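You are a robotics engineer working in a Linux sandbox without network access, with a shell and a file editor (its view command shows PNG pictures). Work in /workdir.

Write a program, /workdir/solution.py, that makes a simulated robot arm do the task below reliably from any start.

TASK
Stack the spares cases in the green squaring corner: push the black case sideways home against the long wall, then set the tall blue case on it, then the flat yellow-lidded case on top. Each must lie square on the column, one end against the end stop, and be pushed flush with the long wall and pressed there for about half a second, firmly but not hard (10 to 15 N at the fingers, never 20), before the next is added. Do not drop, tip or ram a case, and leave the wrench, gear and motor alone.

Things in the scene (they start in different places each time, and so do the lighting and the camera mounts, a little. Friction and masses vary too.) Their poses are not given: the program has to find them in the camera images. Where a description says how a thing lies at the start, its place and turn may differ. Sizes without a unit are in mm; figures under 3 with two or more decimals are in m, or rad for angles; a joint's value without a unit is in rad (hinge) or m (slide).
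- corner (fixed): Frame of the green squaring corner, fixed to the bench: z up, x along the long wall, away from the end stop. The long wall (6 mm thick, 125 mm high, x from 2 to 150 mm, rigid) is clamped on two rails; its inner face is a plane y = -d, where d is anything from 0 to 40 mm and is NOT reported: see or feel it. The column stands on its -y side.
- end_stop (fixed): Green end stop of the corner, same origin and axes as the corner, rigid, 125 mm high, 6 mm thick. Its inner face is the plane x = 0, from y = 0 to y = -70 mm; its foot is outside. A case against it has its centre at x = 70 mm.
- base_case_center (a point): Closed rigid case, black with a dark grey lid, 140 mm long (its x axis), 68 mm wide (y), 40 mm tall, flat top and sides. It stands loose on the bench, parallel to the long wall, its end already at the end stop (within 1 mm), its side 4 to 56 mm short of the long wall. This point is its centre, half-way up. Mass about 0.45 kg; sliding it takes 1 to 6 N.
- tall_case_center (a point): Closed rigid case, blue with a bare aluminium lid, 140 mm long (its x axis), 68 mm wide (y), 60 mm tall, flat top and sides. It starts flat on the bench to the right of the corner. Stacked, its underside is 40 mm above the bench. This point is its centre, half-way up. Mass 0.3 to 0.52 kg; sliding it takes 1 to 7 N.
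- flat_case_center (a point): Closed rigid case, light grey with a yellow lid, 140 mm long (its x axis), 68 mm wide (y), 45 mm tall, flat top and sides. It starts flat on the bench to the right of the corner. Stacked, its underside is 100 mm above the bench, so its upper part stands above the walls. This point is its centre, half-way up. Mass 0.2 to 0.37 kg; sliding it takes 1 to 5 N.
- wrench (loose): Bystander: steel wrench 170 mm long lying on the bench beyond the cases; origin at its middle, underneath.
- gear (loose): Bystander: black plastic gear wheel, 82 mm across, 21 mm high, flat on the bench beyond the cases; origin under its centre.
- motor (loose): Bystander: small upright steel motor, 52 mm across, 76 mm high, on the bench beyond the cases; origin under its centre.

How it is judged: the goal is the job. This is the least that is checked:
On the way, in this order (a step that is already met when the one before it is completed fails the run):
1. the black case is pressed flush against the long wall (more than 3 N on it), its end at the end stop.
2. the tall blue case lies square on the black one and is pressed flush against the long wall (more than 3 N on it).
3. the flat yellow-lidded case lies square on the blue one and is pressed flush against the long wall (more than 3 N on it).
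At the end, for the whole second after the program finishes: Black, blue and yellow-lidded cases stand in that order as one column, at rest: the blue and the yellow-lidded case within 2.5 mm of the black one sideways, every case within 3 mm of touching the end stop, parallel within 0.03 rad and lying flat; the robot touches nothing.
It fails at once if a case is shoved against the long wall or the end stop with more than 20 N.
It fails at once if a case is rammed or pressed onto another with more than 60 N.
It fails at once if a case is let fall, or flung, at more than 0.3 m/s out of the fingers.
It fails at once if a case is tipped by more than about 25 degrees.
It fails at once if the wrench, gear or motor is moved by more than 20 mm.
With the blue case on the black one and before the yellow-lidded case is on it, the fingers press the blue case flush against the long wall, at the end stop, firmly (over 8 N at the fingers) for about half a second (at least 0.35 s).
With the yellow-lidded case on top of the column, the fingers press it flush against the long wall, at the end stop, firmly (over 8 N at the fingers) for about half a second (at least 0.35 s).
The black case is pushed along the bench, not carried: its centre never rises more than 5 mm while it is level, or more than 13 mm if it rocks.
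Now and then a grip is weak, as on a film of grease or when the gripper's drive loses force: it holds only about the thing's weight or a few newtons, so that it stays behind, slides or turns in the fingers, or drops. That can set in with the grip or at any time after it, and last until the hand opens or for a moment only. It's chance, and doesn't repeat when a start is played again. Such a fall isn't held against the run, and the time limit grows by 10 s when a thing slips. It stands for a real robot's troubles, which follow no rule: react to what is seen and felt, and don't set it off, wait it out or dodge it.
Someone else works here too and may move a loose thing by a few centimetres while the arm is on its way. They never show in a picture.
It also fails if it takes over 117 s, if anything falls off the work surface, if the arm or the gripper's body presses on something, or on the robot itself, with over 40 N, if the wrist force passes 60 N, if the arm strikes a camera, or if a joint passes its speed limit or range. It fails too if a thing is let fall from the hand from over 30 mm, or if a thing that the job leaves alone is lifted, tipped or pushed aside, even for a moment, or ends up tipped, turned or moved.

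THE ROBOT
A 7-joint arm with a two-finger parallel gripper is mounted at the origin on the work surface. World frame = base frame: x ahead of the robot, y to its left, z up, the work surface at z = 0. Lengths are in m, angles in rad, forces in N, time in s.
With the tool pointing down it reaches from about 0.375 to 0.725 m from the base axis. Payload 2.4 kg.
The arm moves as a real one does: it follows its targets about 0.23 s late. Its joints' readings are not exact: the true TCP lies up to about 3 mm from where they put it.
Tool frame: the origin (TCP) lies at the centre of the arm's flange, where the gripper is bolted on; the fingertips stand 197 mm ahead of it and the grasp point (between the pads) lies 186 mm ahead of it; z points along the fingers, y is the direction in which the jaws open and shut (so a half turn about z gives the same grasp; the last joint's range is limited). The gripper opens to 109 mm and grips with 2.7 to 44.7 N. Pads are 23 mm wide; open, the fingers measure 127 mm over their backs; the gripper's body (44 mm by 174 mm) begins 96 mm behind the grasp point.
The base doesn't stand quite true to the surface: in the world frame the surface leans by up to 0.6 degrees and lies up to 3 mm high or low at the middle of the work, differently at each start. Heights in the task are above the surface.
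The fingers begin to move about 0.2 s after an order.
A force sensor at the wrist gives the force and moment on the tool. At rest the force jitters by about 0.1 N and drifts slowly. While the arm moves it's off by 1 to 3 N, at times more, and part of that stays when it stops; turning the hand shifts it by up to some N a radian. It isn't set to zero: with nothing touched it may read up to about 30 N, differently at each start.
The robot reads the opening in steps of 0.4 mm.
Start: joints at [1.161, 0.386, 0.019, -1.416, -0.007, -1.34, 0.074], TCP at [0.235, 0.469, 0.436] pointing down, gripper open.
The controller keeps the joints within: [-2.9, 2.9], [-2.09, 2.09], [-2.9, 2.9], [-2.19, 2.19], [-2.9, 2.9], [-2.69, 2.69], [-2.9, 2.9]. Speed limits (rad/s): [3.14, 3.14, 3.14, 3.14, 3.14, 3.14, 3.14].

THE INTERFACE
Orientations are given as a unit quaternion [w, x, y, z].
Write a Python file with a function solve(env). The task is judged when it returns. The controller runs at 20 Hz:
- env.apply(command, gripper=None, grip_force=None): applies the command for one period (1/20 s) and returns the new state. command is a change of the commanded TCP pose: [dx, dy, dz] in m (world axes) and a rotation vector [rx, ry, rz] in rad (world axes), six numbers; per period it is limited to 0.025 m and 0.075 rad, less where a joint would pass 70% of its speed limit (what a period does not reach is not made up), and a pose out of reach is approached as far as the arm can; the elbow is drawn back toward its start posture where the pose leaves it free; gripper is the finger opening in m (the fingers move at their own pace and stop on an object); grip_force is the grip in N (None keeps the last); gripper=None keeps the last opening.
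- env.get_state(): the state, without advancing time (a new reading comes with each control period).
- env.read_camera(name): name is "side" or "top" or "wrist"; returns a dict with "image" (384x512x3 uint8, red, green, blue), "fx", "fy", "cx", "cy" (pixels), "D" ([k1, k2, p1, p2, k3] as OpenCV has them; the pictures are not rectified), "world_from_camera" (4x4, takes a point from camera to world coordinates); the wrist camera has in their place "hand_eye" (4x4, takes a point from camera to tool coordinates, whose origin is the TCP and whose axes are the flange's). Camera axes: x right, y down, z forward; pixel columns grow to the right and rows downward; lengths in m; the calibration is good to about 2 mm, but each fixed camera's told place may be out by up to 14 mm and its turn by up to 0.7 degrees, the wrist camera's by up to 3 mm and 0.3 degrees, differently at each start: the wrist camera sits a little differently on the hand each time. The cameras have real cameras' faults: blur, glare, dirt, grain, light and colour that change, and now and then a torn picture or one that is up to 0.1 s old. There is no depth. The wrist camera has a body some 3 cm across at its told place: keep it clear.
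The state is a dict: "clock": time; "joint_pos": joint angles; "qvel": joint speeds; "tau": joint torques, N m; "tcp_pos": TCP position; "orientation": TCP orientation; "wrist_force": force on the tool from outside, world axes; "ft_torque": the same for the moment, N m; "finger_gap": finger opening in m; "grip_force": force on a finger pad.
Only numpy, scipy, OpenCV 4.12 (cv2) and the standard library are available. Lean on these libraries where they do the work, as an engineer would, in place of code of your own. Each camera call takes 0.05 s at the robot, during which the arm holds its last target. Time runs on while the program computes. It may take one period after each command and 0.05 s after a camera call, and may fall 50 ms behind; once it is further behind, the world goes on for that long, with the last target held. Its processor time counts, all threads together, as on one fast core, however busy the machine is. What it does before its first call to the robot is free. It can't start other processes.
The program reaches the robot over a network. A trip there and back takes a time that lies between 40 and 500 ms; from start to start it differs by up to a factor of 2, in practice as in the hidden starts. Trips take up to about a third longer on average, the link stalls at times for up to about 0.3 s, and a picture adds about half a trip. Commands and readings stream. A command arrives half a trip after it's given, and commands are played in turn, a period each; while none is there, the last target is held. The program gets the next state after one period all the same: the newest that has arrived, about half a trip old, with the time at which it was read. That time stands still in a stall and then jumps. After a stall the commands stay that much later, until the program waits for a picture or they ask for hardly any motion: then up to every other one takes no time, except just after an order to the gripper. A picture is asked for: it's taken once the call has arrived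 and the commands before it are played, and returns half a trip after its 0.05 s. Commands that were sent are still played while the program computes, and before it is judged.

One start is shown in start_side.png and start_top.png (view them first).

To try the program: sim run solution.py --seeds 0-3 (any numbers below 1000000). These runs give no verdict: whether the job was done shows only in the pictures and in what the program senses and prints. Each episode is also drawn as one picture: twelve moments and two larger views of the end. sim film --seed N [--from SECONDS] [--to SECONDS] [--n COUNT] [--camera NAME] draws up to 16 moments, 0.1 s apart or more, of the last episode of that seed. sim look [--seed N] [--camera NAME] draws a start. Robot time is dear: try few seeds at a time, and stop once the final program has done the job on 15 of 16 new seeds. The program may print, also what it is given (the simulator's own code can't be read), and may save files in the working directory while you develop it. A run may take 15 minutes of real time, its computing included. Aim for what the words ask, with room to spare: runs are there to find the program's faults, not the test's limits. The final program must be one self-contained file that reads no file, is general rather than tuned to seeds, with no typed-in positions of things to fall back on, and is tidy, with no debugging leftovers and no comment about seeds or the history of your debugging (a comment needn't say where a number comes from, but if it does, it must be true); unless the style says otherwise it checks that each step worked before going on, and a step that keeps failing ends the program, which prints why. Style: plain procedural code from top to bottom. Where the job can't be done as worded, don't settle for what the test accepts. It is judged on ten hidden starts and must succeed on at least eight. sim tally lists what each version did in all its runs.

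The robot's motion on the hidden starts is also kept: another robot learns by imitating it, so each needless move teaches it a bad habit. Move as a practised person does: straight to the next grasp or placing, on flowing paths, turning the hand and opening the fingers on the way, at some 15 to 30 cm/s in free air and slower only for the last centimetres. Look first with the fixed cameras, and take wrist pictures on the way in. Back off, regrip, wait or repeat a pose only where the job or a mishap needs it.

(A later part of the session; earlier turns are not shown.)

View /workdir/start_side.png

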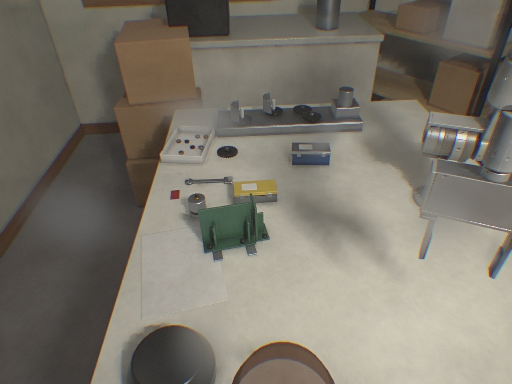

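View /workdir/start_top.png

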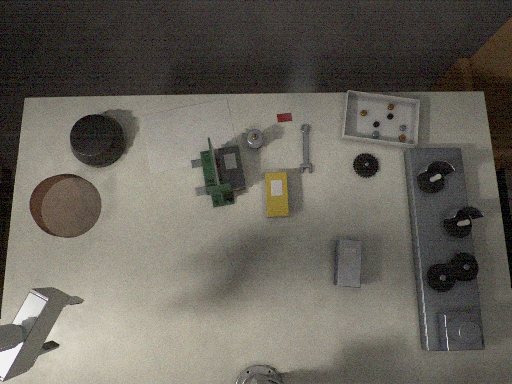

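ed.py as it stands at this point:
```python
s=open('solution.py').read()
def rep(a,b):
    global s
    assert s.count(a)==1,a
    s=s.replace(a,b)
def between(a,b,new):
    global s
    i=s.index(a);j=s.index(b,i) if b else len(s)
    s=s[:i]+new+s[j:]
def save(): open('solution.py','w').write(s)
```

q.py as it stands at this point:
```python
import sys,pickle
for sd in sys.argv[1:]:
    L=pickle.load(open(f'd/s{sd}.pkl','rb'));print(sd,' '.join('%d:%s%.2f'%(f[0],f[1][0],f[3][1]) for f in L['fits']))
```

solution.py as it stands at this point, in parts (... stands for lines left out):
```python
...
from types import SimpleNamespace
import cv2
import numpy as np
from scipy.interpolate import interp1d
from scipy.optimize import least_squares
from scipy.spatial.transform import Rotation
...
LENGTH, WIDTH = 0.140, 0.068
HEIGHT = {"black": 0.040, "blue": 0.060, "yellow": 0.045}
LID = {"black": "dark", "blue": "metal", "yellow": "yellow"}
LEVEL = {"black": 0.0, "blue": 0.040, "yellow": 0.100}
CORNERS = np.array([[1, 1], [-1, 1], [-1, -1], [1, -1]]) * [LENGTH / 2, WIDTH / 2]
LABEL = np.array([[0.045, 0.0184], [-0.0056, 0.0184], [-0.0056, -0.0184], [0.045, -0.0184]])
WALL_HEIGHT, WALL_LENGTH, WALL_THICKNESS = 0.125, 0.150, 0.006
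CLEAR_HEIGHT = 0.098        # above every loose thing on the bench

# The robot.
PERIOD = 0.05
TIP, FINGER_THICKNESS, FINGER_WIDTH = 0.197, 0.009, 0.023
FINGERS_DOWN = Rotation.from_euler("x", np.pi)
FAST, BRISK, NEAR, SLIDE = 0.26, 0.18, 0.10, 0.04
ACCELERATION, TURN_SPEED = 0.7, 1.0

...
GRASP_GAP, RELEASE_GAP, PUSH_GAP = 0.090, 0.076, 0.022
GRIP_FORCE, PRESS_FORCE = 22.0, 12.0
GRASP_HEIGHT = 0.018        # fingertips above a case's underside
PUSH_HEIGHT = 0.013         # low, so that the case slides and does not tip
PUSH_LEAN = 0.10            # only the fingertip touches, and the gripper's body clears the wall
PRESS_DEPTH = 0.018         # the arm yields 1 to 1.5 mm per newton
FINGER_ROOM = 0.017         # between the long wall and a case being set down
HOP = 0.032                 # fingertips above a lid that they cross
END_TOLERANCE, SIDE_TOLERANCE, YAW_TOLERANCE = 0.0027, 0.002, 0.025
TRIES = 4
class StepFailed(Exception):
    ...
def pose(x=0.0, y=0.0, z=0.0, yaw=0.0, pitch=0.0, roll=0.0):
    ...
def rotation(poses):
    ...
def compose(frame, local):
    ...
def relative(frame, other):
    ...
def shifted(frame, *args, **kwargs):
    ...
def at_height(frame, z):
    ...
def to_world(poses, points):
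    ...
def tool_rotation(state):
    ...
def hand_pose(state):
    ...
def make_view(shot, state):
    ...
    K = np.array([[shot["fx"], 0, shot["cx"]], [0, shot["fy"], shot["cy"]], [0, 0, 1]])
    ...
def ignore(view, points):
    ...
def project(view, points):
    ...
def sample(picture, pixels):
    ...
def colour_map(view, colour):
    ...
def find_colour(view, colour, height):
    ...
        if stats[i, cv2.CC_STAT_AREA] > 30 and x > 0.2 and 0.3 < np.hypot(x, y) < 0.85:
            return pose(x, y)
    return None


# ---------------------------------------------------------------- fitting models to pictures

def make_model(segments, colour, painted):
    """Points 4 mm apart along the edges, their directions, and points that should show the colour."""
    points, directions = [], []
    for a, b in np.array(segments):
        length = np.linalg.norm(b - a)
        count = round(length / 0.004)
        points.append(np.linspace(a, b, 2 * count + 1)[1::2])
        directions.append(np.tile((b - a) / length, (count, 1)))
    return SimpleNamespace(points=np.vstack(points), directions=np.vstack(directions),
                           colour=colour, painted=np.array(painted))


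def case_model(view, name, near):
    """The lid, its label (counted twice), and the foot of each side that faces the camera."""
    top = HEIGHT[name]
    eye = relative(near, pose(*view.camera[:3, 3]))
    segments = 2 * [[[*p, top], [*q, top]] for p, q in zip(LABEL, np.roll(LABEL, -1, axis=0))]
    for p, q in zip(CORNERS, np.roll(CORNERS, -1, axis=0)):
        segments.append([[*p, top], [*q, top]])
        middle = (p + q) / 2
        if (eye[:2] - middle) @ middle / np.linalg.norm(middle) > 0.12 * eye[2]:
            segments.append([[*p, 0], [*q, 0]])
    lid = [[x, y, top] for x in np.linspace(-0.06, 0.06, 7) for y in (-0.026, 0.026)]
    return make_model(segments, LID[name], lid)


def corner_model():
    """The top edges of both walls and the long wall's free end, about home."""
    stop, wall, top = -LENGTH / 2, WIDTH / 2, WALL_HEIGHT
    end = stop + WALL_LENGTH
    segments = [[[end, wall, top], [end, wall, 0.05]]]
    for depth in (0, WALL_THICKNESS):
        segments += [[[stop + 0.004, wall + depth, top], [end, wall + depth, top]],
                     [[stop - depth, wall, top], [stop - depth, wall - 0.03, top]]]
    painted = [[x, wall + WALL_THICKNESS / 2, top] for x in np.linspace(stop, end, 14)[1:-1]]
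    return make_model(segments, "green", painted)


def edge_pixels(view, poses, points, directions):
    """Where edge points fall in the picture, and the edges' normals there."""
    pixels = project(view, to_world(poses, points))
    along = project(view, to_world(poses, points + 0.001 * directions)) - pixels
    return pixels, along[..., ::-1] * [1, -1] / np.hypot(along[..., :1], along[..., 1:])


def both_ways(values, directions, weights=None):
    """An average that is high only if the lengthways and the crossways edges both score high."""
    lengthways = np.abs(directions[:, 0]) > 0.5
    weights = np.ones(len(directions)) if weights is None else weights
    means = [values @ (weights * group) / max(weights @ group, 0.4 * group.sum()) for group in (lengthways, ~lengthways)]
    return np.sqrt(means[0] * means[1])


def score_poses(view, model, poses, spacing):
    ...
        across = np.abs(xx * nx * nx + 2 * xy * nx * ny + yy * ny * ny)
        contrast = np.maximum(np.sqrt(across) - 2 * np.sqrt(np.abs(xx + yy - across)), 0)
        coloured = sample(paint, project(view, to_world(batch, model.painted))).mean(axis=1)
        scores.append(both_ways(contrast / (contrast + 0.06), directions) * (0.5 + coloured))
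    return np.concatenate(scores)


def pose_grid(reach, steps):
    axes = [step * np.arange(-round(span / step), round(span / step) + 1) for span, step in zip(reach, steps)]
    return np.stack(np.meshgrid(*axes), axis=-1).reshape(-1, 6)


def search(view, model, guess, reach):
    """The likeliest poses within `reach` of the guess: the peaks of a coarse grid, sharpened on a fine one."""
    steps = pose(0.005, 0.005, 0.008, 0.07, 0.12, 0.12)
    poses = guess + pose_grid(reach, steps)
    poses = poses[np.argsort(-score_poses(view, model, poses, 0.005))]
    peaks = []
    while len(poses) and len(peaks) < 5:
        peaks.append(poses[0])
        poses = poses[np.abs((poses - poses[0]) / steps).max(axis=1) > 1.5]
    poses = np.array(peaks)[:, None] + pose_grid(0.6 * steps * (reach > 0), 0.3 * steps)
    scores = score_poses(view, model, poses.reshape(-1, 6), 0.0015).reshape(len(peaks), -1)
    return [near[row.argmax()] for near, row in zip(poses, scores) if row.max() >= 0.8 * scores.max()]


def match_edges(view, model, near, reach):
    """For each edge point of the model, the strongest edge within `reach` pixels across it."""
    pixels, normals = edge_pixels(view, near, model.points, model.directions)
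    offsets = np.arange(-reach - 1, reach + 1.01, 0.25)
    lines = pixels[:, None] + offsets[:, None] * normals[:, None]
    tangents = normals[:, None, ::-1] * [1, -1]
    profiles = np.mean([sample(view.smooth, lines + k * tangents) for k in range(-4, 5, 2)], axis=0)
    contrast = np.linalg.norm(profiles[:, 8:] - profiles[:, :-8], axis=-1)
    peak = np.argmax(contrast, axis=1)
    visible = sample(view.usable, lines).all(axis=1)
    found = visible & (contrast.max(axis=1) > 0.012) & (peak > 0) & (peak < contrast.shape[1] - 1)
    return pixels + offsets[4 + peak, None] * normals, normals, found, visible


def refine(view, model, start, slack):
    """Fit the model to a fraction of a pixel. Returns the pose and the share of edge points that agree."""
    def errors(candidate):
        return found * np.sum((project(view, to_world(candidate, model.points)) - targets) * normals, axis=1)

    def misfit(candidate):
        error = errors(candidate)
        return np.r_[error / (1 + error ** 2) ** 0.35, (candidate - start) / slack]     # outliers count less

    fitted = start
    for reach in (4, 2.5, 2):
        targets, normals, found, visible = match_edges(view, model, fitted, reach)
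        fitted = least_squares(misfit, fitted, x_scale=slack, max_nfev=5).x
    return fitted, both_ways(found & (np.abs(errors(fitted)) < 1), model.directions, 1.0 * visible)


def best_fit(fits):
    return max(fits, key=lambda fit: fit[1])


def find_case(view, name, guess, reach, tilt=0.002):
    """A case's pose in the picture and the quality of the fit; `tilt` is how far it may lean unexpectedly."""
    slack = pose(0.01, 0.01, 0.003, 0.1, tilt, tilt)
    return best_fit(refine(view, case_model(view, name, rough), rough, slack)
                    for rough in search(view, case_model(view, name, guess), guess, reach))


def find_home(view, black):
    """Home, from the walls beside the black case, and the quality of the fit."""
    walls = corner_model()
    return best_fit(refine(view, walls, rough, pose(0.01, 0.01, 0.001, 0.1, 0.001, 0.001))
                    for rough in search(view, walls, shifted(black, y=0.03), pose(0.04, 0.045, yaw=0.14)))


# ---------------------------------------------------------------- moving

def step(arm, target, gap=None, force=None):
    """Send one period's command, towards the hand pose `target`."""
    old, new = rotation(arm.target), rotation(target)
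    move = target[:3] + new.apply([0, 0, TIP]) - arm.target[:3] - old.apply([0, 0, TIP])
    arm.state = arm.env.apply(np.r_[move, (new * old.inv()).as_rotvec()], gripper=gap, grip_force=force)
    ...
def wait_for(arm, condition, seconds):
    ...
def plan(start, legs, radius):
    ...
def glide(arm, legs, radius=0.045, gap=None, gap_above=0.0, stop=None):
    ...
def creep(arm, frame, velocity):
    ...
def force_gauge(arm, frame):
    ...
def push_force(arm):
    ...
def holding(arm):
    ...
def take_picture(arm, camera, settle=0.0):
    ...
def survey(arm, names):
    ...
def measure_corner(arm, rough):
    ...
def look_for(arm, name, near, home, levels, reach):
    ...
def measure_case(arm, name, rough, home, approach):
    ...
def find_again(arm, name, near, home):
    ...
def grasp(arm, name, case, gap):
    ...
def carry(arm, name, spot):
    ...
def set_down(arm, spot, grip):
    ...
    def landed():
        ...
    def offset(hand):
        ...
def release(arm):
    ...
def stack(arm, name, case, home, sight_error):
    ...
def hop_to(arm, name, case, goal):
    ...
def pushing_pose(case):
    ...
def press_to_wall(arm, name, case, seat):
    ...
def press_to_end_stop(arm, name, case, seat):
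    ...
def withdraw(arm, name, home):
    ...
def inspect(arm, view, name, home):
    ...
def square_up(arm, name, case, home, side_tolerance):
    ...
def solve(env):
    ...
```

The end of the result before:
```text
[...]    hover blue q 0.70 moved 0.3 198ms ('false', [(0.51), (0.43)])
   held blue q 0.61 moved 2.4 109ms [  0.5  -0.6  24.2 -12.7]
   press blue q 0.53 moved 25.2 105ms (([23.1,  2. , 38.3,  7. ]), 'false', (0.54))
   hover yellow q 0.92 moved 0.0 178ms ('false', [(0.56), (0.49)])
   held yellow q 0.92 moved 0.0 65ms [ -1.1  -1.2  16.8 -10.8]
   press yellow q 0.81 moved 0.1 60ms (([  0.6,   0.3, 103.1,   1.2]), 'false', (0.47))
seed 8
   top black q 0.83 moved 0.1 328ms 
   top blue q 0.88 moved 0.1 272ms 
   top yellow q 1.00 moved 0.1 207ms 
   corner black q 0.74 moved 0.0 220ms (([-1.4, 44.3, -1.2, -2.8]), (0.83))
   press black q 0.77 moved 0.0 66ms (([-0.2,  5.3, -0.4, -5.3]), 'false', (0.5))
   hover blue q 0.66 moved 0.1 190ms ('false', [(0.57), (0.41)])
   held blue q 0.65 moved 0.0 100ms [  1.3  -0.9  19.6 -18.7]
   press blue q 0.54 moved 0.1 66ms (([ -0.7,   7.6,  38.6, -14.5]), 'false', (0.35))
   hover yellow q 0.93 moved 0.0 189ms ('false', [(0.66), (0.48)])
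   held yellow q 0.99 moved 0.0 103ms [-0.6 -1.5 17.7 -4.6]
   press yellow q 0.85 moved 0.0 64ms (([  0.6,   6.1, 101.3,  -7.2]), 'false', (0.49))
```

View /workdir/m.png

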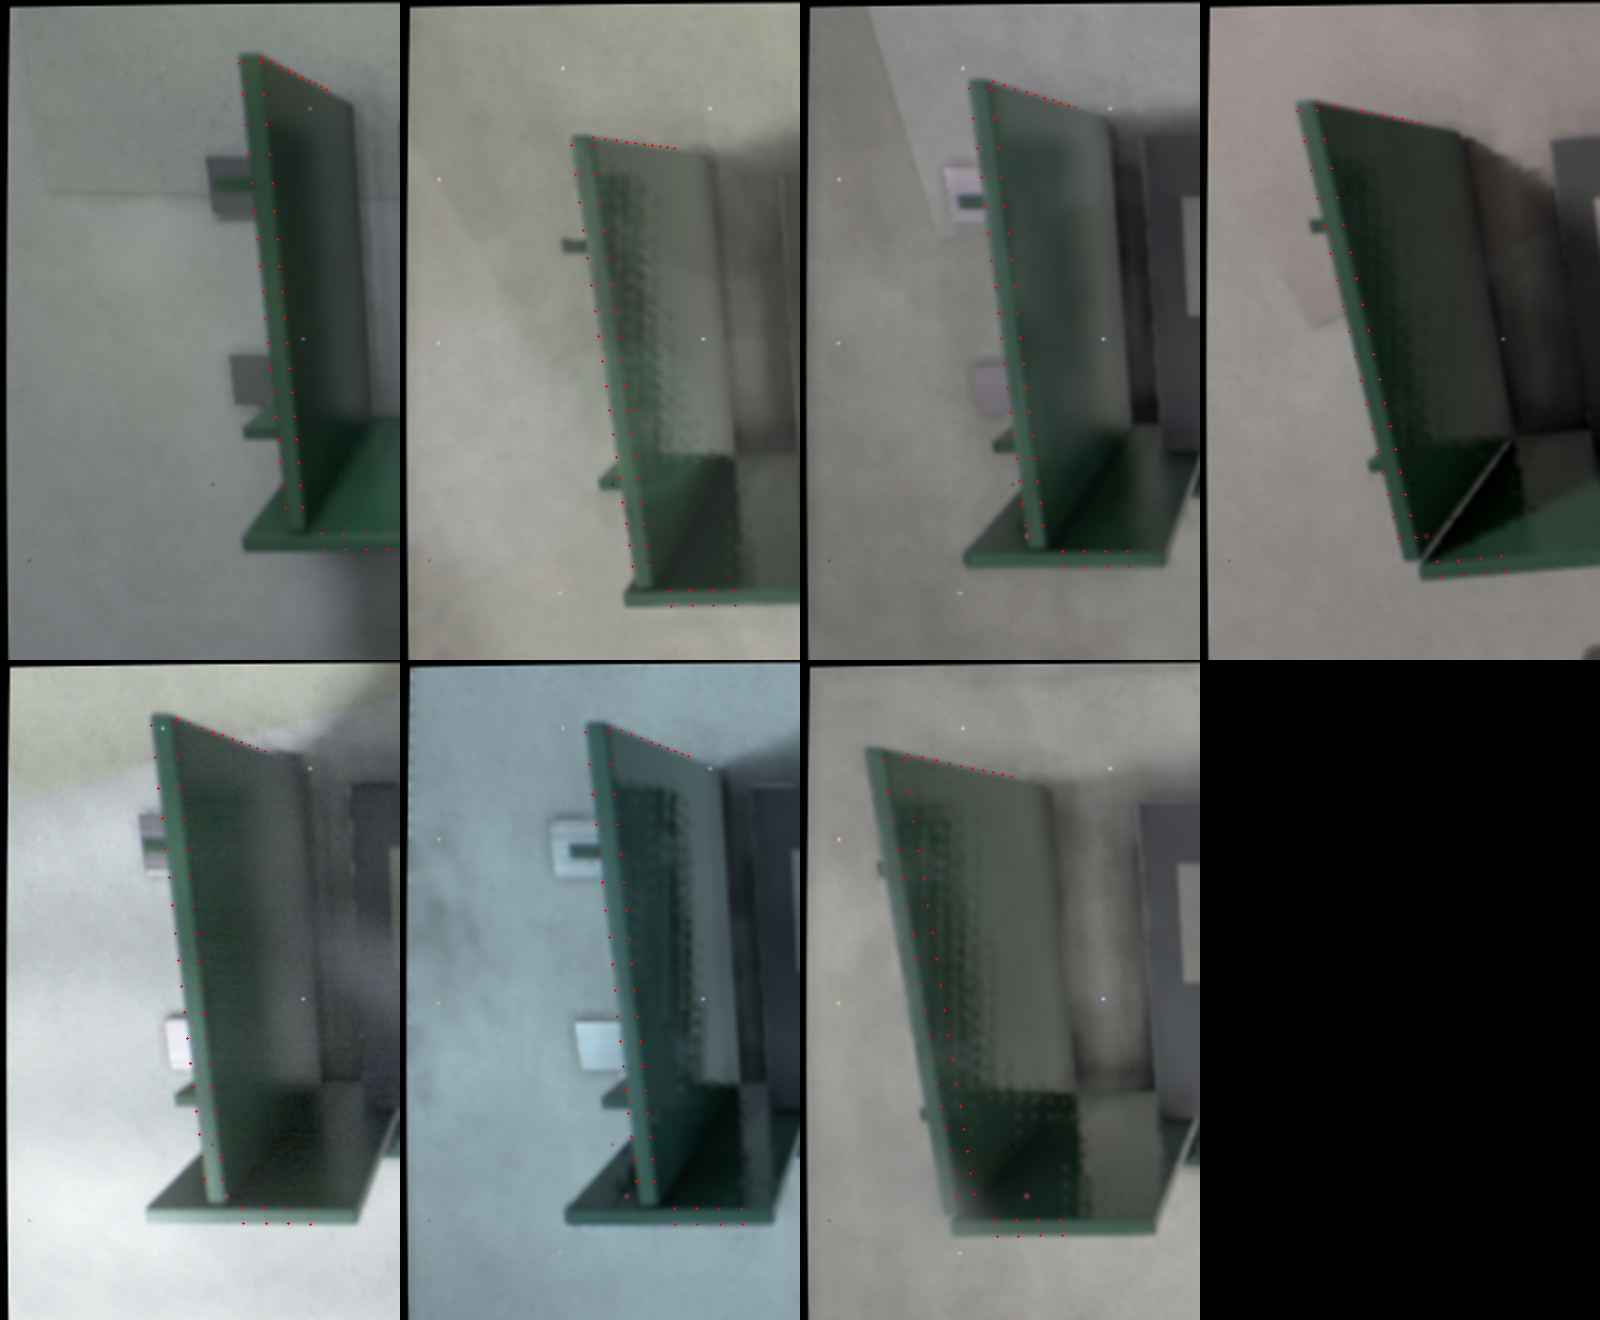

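```bash
cd /workdir; python3 - <<'E'
from ed import *
between("def make_model","def case_model",'''def make_model(segments, colour, painted, bare=()):
    """Edges cut into pieces of PIECE points each, points that show the colour, and `bare` ones that do not."""
    points, directions = [], []
    for a, b in np.array(segments):
        length = np.linalg.norm(b - a)
        count = PIECE * int(np.ceil(length / 0.036))
        points.append(np.linspace(a, b, 2 * count + 1)[1::2])
        directions.append(np.tile((b - a) / length, (count, 1)))
    return SimpleNamespace(points=np.vstack(points), directions=np.vstack(directions), colour=colour,
                           spots=np.array([*painted, *bare]),
                           spot_weights=np.r_[np.ones(len(painted)), -np.ones(len(bare))] / len(painted))


''')
rep("# The robot.","# Edges are matched in pieces of this many points.\nPIECE = 9\n\n# The robot.")
between("def corner_model","def edge_pixels",'''def corner_model():
    """The outer top edges of both walls and the long wall's free end, about home."""
    stop, wall, top = -LENGTH / 2, WIDTH / 2, WALL_HEIGHT
    end, stop_back, wall_back = stop + WALL_LENGTH, stop - WALL_THICKNESS, wall + WALL_THICKNESS
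    segments = [[[stop + 0.004, wall_back, top], [end, wall_back, top]],
                [[stop_back, wall, top], [stop_back, wall - 0.03, top]],
                [[end, wall, top], [end, wall, top - 0.07]]]
    along = np.linspace(stop + 0.04, end - 0.005, 12)
    return make_model(segments, "green", [[x, wall_back - 0.003, top] for x in along],
                      [[x, wall_back + 0.003, top] for x in along])


''')
between("def both_ways","def pose_grid",'''def edge_gradients(view, blur):
    """The picture's gradients at the given sharpness, without the slow ones that soft shadows make."""
    detail = cv2.GaussianBlur(view.log, (0, 0), blur) - cv2.GaussianBlur(view.log, (0, 0), 2.5 * blur)
    return [cv2.Sobel(detail, cv2.CV_32F, *order, scale=blur / 3) for order in ((1, 0), (0, 1))]


def score_poses(view, model, poses, gradients, paint):
    """How well the picture agrees with the model at each pose, from 0 to about 1.

    A piece of edge counts if the picture changes the same way all along it. Both the lengthways and the
    crossways edges must be there, and the model's colour adds to the score.
    """
    points, directions = model.points[1::3], model.directions[1::3]
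    lengthways = np.abs(model.directions[::PIECE, 0]) > 0.5
    scores = []
    for batch in np.array_split(poses, 1 + len(poses) // 500):
        pixels, normals = (a.astype(np.float32) for a in edge_pixels(view, batch, points, directions))
        across = sample(gradients[0], pixels) * normals[..., :1] + sample(gradients[1], pixels) * normals[..., 1:]
        first, middle, last = across[:, 0::3], across[:, 1::3], across[:, 2::3]
        shared = np.einsum("ijk,ijk->ij", first, middle + last) + np.einsum("ijk,ijk->ij", middle, last)
        strength = np.maximum(shared, 0) ** POW
        strength /= strength + CC ** (2 * POW)
        coloured = sample(paint, project(view, to_world(batch, model.spots))) @ model.spot_weights
        edges = np.sqrt(strength[:, lengthways].mean(axis=1) * strength[:, ~lengthways].mean(axis=1))
        scores.append(edges * (0.5 + 0.5 * coloured))
    return np.concatenate(scores)


''')
rep("PIECE = 9\n","PIECE = 9\nPOW, CC = 0.75, 0.06\n")
between("def search","def match_edges",'''def search(view, model, guess, reach):
    """The best pose within `reach` of the guess, and its score: a coarse grid, then fine ones about its peaks."""
    steps = pose(0.005, 0.005, 0.008, 0.07, 0.12, 0.12)
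    pixel_size = np.linalg.norm(to_world(guess, model.points).mean(axis=0) - view.camera[:3, 3]) / view.K[0, 0]
    coarse, fine = (edge_gradients(view, max(0.9, blur / pixel_size)) for blur in (0.0022, 0.0008))
    paint = colour_map(view, model.colour)
    poses = guess + pose_grid(reach, steps)
    poses = poses[np.argsort(-score_poses(view, model, poses, coarse, paint))]
    peaks = []
    while len(poses) and len(peaks) < 6:
        peaks.append(poses[0])
        poses = poses[np.abs((poses - poses[0]) / steps).max(axis=1) > 1.5]
    nearby = pose_grid(np.maximum(0.6 * steps * (reach > 0), pose(z=0.002, yaw=0.02)), 0.3 * steps)
    poses = np.vstack([peak + nearby for peak in peaks])
    scores = score_poses(view, model, poses, fine, paint)
    return poses[scores.argmax()], scores.max()


''')
rep("normals, found, visible\n\n","normals, found\n\n")
rep("targets, normals, found, visible =","targets, normals, found =")
rep(" Returns the pose and the share of edge points that agree.","")
between("    return fitted, both_ways","# ---------------------------------------------------------------- moving",'''    return fitted


def find_case(view, name, guess, reach, tilt=0.002):
    """A case's pose in the picture and the quality of the match; `tilt` is how freely the fit may lean it."""
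    rough, quality = search(view, case_model(view, name, guess), guess, reach)
    return refine(view, case_model(view, name, rough), rough, pose(0.01, 0.01, 0.002, 0.1, tilt, tilt)), quality


def find_home(view, black):
    """Home, from the walls beside the black case, and the quality of the match."""
    walls = corner_model()
    rough, quality = search(view, walls, shifted(black, y=0.03), pose(0.04, 0.045, yaw=0.14))
    return refine(view, walls, rough, pose(0.01, 0.01, 0.001, 0.1, 0.001, 0.001)), quality


''')
rep("for reach in (4, 2.5, 2)","for reach in (3, 2, 2)")
save()
E
cat > off2.py <<'E'
import sys,pickle,time,solution
from solution import *
N={'dark':'black','metal':'blue'}
solution.POW,solution.CC=float(sys.argv[1]),float(sys.argv[2]);R={};rng=np.random.default_rng(0)
for sd in sys.argv[3:]:
    L=pickle.load(open(f'd/s{sd}.pkl','rb'));done=set()
    for i,c,P,p in L['fits']:
        if isinstance(p,tuple): p=p[0]
        if c=='green' or (i,c) in done: continue
        done.add((i,c));n=N.get(c,c);sh,st=L['shots'][i];v=make_view(sh,st);F=0
        if i<2: k='top';r,Q=find_case(v,n,pose(*(p[:2]+rng.uniform(-.02,.02,2))),pose(.05,.05,yaw=.5));e=np.linalg.norm((r-p)[:2]);F=find_case(v,n,pose(p[0],p[1]+.06),pose(.04,.04,yaw=.5))[1]
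        elif i==2:
            k='corner';r,Q=find_case(v,n,at_height(p,0)+pose(*rng.uniform(-.02,.02,2)),pose(.045,.045,yaw=.14));H,F=find_home(v,r);H=pose(*H[:2],r[2],H[3]);e=relative(r,H)[1]
        elif st['finger_gap']<.03:
            k='press';r,Q=find_case(v,n,shifted(H,.015,0,LEVEL[n]),pose(.025,.005));e=relative(H,r)[0];F=find_case(v,n,shifted(H,.02,0,LEVEL[n]),pose(.01,.005))[1]
        elif st['finger_gap']<.07: k='held';ex=shifted(v.hand,z=-GRASP_HEIGHT);r,Q=find_case(v,n,ex,pose(.01,.005,.008));e=relative(r,v.hand)[2];F=find_case(v,n,shifted(ex,z=-.026),pose(.025,.005,.008,pitch=.36))[1]
        else:
            k='hover';r,Q=find_case(v,n,at_height(p,0)+pose(*rng.uniform(-.04,.04,2),0,rng.uniform(-.1,.1)),pose(.06,.06,yaw=.28));e=np.linalg.norm((r-p)[:2])
            F=max(find_case(v,n,shifted(at_height(p,0),*d),pose(.05,.05,yaw=.28))[1] for d in((0,.07),(.07,0)))
        R.setdefault(k+' '+n,[]).append('%.2f/%.2f %5.1f'%(Q,F,e*1e3))
print(sys.argv[1:3])
for k in sorted(R):print('%-13s'%k,' | '.join(R[k]))
E
export OMP_NUM_THREADS=1; for a in "0.5 0.06" "1 0.06" "1 0.03" "0.75 0.1"; do python3 off2.py $a 1 2 3 5 6 7 8 > "o_$a.txt" & done; wait; cat o_*.txt; rm o_*.txt
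```

```text
['0.5', '0.06']
corner black  0.72/0.76  24.6 | 0.60/0.81  37.6 | 0.72/0.66  20.9 | 0.68/0.82  48.3 | 0.56/0.76  27.1 | 0.72/0.65  19.4 | 0.64/0.73  44.7
held blue     0.52/0.43  24.5 | 0.51/0.42  17.8 | 0.46/0.38  13.8 | 0.44/0.44  18.0 | 0.44/0.40  22.6 | 0.41/0.42  25.0 | 0.37/0.38  22.2
held yellow   0.63/0.53  15.5 | 0.66/0.51  15.0 | 0.60/0.48  14.0 | 0.62/0.51  16.6 | 0.59/0.51  15.8 | 0.60/0.53  16.6 | 0.61/0.57  17.5
hover blue    0.75/0.42   0.3 | 0.49/0.28   1.9 | 0.58/0.31   0.0 | 0.64/0.44   0.1 | 0.45/0.34   0.6 | 0.61/0.36   0.3 | 0.52/0.36   1.1
hover yellow  0.76/0.35   0.1 | 0.69/0.32   0.0 | 0.75/0.33   0.1 | 0.76/0.32   0.1 | 0.76/0.36   0.2 | 0.77/0.37   0.0 | 0.78/0.35   0.0
press black   0.62/0.39  -6.0 | 0.72/0.57   1.4 | 0.69/0.46  -1.3 | 0.65/0.57   4.2 | 0.62/0.50  -3.2 | 0.69/0.59   2.1 | 0.66/0.42   2.4
press blue    0.59/0.45  -4.6 | 0.53/0.45  -0.5 | 0.45/0.41  -6.5 | 0.58/0.50   4.0 | 0.50/0.47  -5.7 | 0.52/0.44  -4.3 | 0.46/0.46  23.3 | 0.40/0.41  22.3
press yellow  0.70/0.44  -3.7 | 0.68/0.55   1.7 | 0.68/0.37  -5.5 | 0.67/0.60   5.0 | 0.57/0.36  -3.1 | 0.65/0.57   3.2 | 0.70/0.43   0.7
top black     0.65/0.47   1.0 | 0.66/0.50   1.2 | 0.68/0.55   0.8 | 0.66/0.56   2.4 | 0.78/0.60   0.2 | 0.81/0.63   0.8 | 0.64/0.44   0.2
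top blue      0.76/0.47   0.4 | 0.76/0.52   0.2 | 0.77/0.44   0.5 | 0.75/0.45   0.4 | 0.64/0.42   0.4 | 0.71/0.41   0.1 | 0.66/0.42   0.3
top yellow    0.87/0.42   0.4 | 0.87/0.41   0.2 | 0.86/0.39   0.9 | 0.87/0.37   0.1 | 0.87/0.38   0.0 | 0.86/0.40   0.6 | 0.85/0.37   0.3
['0.75', '0.1']
corner black  0.70/0.75  25.8 | 0.57/0.81  37.6 | 0.68/0.61  16.8 | 0.65/0.89  49.7 | 0.52/0.74  25.8 | 0.67/0.63  16.1 | 0.61/0.73  44.7
held blue     0.49/0.37  24.5 | 0.47/0.36  17.8 | 0.42/0.32  13.8 | 0.44/0.38  17.8 | 0.36/0.32  22.8 | 0.35/0.33   9.3 | 0.30/0.32  19.1
held yellow   0.62/0.45  15.5 | 0.67/0.43  15.0 | 0.59/0.42  14.0 | 0.62/0.45  16.6 | 0.60/0.44  15.7 | 0.60/0.46  16.6 | 0.60/0.50  17.5
hover blue    0.72/0.34   0.3 | 0.38/0.20   0.4 | 0.47/0.31   0.0 | 0.56/0.35   0.0 | 0.31/0.22   0.6 | 0.51/0.30   0.3 | 0.40/0.29   0.3
hover yellow  0.73/0.30   0.1 | 0.62/0.29   0.0 | 0.70/0.29   0.1 | 0.72/0.34   0.1 | 0.72/0.33   0.2 | 0.74/0.32   0.0 | 0.75/0.31   0.0
press black   0.64/0.33  -2.0 | 0.61/0.51  -1.7 | 0.68/0.41   4.0 | 0.61/0.33  -1.1 | 0.62/0.44  -1.9 | 0.66/0.39  -1.8 | 0.71/0.44   0.2
press blue    0.59/0.44  -0.6 | 0.47/0.39  -0.5 | 0.40/0.30  -1.3 | 0.55/0.39  -1.3 | 0.45/0.39  -4.5 | 0.51/0.35  -4.4 | 0.38/0.37  -2.9 | 0.36/0.35  28.0
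press yellow  0.69/0.39   0.2 | 0.68/0.48   1.7 | 0.68/0.38  -0.3 | 0.62/0.37  -0.2 | 0.57/0.29  -4.8 | 0.57/0.39  -0.8 | 0.69/0.41   0.7
top black     0.65/0.38   1.0 | 0.64/0.44   1.2 | 0.68/0.50   1.0 | 0.65/0.48   1.7 | 0.77/0.52   0.2 | 0.80/0.59   0.7 | 0.62/0.42   0.8
top blue      0.73/0.37   0.4 | 0.74/0.41   0.2 | 0.74/0.36   0.5 | 0.72/0.35   0.4 | 0.54/0.33   0.4 | 0.68/0.29   0.1 | 0.58/0.31   1.0
top yellow    0.89/0.36   0.4 | 0.89/0.37   0.2 | 0.87/0.35   0.9 | 0.89/0.32   0.1 | 0.88/0.32   0.0 | 0.87/0.36   0.6 | 0.86/0.32   0.4
['1', '0.03']
corner black  0.87/0.94  24.6 | 0.75/0.98  37.4 | 0.86/0.90  22.9 | 0.80/0.99  48.0 | 0.75/0.90  28.1 | 0.85/0.83  19.4 | 0.77/0.87  43.9
held blue     0.66/0.57  25.7 | 0.63/0.56  26.2 | 0.60/0.52  16.1 | 0.57/0.58  18.0 | 0.61/0.51  23.5 | 0.58/0.55  25.1 | 0.47/0.50  20.0
held yellow   0.74/0.74  30.4 | 0.75/0.69  15.0 | 0.74/0.68  13.8 | 0.71/0.68  22.5 | 0.72/0.71  15.4 | 0.77/0.73  26.9 | 0.78/0.77  20.2
hover blue    0.95/0.54   0.3 | 0.71/0.38   2.0 | 0.83/0.42   0.0 | 0.86/0.53   0.1 | 0.64/0.46   0.6 | 0.86/0.47   0.3 | 0.76/0.50   1.1
hover yellow  0.97/0.44   0.1 | 0.93/0.40   0.0 | 0.97/0.43   0.1 | 0.96/0.42   0.1 | 0.96/0.49   0.3 | 0.98/0.44   0.0 | 0.98/0.46   0.0
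press black   0.73/0.46  -4.6 | 0.86/0.78   4.1 | 0.80/0.74   0.3 | 0.72/0.50  -9.2 | 0.80/0.60  -5.0 | 0.80/0.74   1.7 | 0.82/0.80   3.3
press blue    0.74/0.59  -4.6 | 0.70/0.63  -0.5 | 0.62/0.55   0.3 | 0.71/0.56  -1.7 | 0.69/0.58  -6.4 | 0.68/0.64  -1.4 | 0.65/0.61  -0.5 | 0.57/0.49   4.0
press yellow  0.83/0.54  -3.7 | 0.82/0.73   1.7 | 0.82/0.60   1.3 | 0.80/0.49  -4.3 | 0.76/0.46  -4.9 | 0.80/0.75   3.2 | 0.83/0.76   3.8
top black     0.75/0.62   0.4 | 0.81/0.70   0.6 | 0.82/0.71   1.0 | 0.81/0.73   2.8 | 0.91/0.80   0.4 | 0.95/0.77   0.7 | 0.78/0.66   0.6
top blue      0.95/0.65   0.4 | 0.95/0.73   0.2 | 0.96/0.63   0.9 | 0.95/0.64   0.4 | 0.89/0.61   0.5 | 0.90/0.58   0.1 | 0.89/0.55   0.4
top yellow    0.99/0.60   0.4 | 0.99/0.54   0.2 | 0.99/0.51   0.5 | 0.99/0.50   0.1 | 0.99/0.54   0.0 | 0.99/0.54   0.6 | 0.99/0.52   0.3
['1', '0.06']
corner black  0.82/0.89  24.6 | 0.68/0.94  37.6 | 0.83/0.77  20.2 | 0.77/0.94  49.7 | 0.62/0.85  27.1 | 0.69/0.74  13.0 | 0.73/0.72  45.1
held blue     0.58/0.47  25.7 | 0.54/0.44  12.0 | 0.53/0.39  13.8 | 0.53/0.49  17.8 | 0.48/0.40  22.8 | 0.47/0.42  25.0 | 0.40/0.38  19.1
held yellow   0.72/0.58  15.5 | 0.73/0.56  15.0 | 0.69/0.54  13.9 | 0.66/0.60  16.3 | 0.67/0.58  22.3 | 0.68/0.60  16.6 | 0.69/0.64  17.5
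hover blue    0.89/0.43   0.3 | 0.53/0.26   0.4 | 0.66/0.32   0.0 | 0.72/0.45   0.1 | 0.43/0.33   0.6 | 0.71/0.39   0.3 | 0.54/0.36   0.3
hover yellow  0.90/0.38   0.1 | 0.81/0.30   0.0 | 0.89/0.34   0.1 | 0.89/0.36   0.1 | 0.89/0.40   0.2 | 0.91/0.36   0.0 | 0.92/0.39   0.0
press black   0.69/0.34  -4.6 | 0.80/0.64   1.4 | 0.79/0.67   2.8 | 0.70/0.41  -2.1 | 0.71/0.52  -3.2 | 0.74/0.62   0.7 | 0.73/0.70   6.2
press blue    0.68/0.48  -4.6 | 0.60/0.49  -0.5 | 0.50/0.44   0.7 | 0.55/0.48  -3.4 | 0.57/0.50  -2.8 | 0.58/0.48  -4.3 | 0.50/0.49  20.7 | 0.45/0.46  31.5
press yellow  0.78/0.45  -3.7 | 0.79/0.60   1.7 | 0.80/0.45   1.7 | 0.72/0.44   2.0 | 0.65/0.38  -3.1 | 0.76/0.64   1.7 | 0.80/0.71   4.2
top black     0.72/0.49   0.4 | 0.73/0.58   1.3 | 0.77/0.61   1.0 | 0.73/0.60   2.4 | 0.86/0.66   0.7 | 0.90/0.68   0.7 | 0.70/0.48   0.7
top blue      0.88/0.49   0.4 | 0.88/0.54   0.3 | 0.88/0.48   0.5 | 0.88/0.46   0.4 | 0.71/0.45   0.4 | 0.81/0.39   0.1 | 0.73/0.39   0.4
top yellow    0.98/0.47   0.4 | 0.98/0.46   0.2 | 0.97/0.45   0.9 | 0.98/0.41   0.1 | 0.98/0.41   0.0 | 0.97/0.44   0.6 | 0.97/0.41   0.3
```

```bash
cd /workdir; python3 - <<'E'
import pickle
from solution import *
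O=[]
for sd in (1,6,7,8):
    L=pickle.load(open(f'd/s{sd}.pkl','rb'))
    O.append(np.vstack([cv2.resize(np.clip(make_view(*L['shots'][i]).smooth[80:340,x:x+240,::-1]*150,0,255).astype(np.uint8),None,fx=2,fy=2) for i,x in((5,180),(6,60))]))
cv2.imwrite('m.png',np.hstack(O))
E
```

View /workdir/m.png

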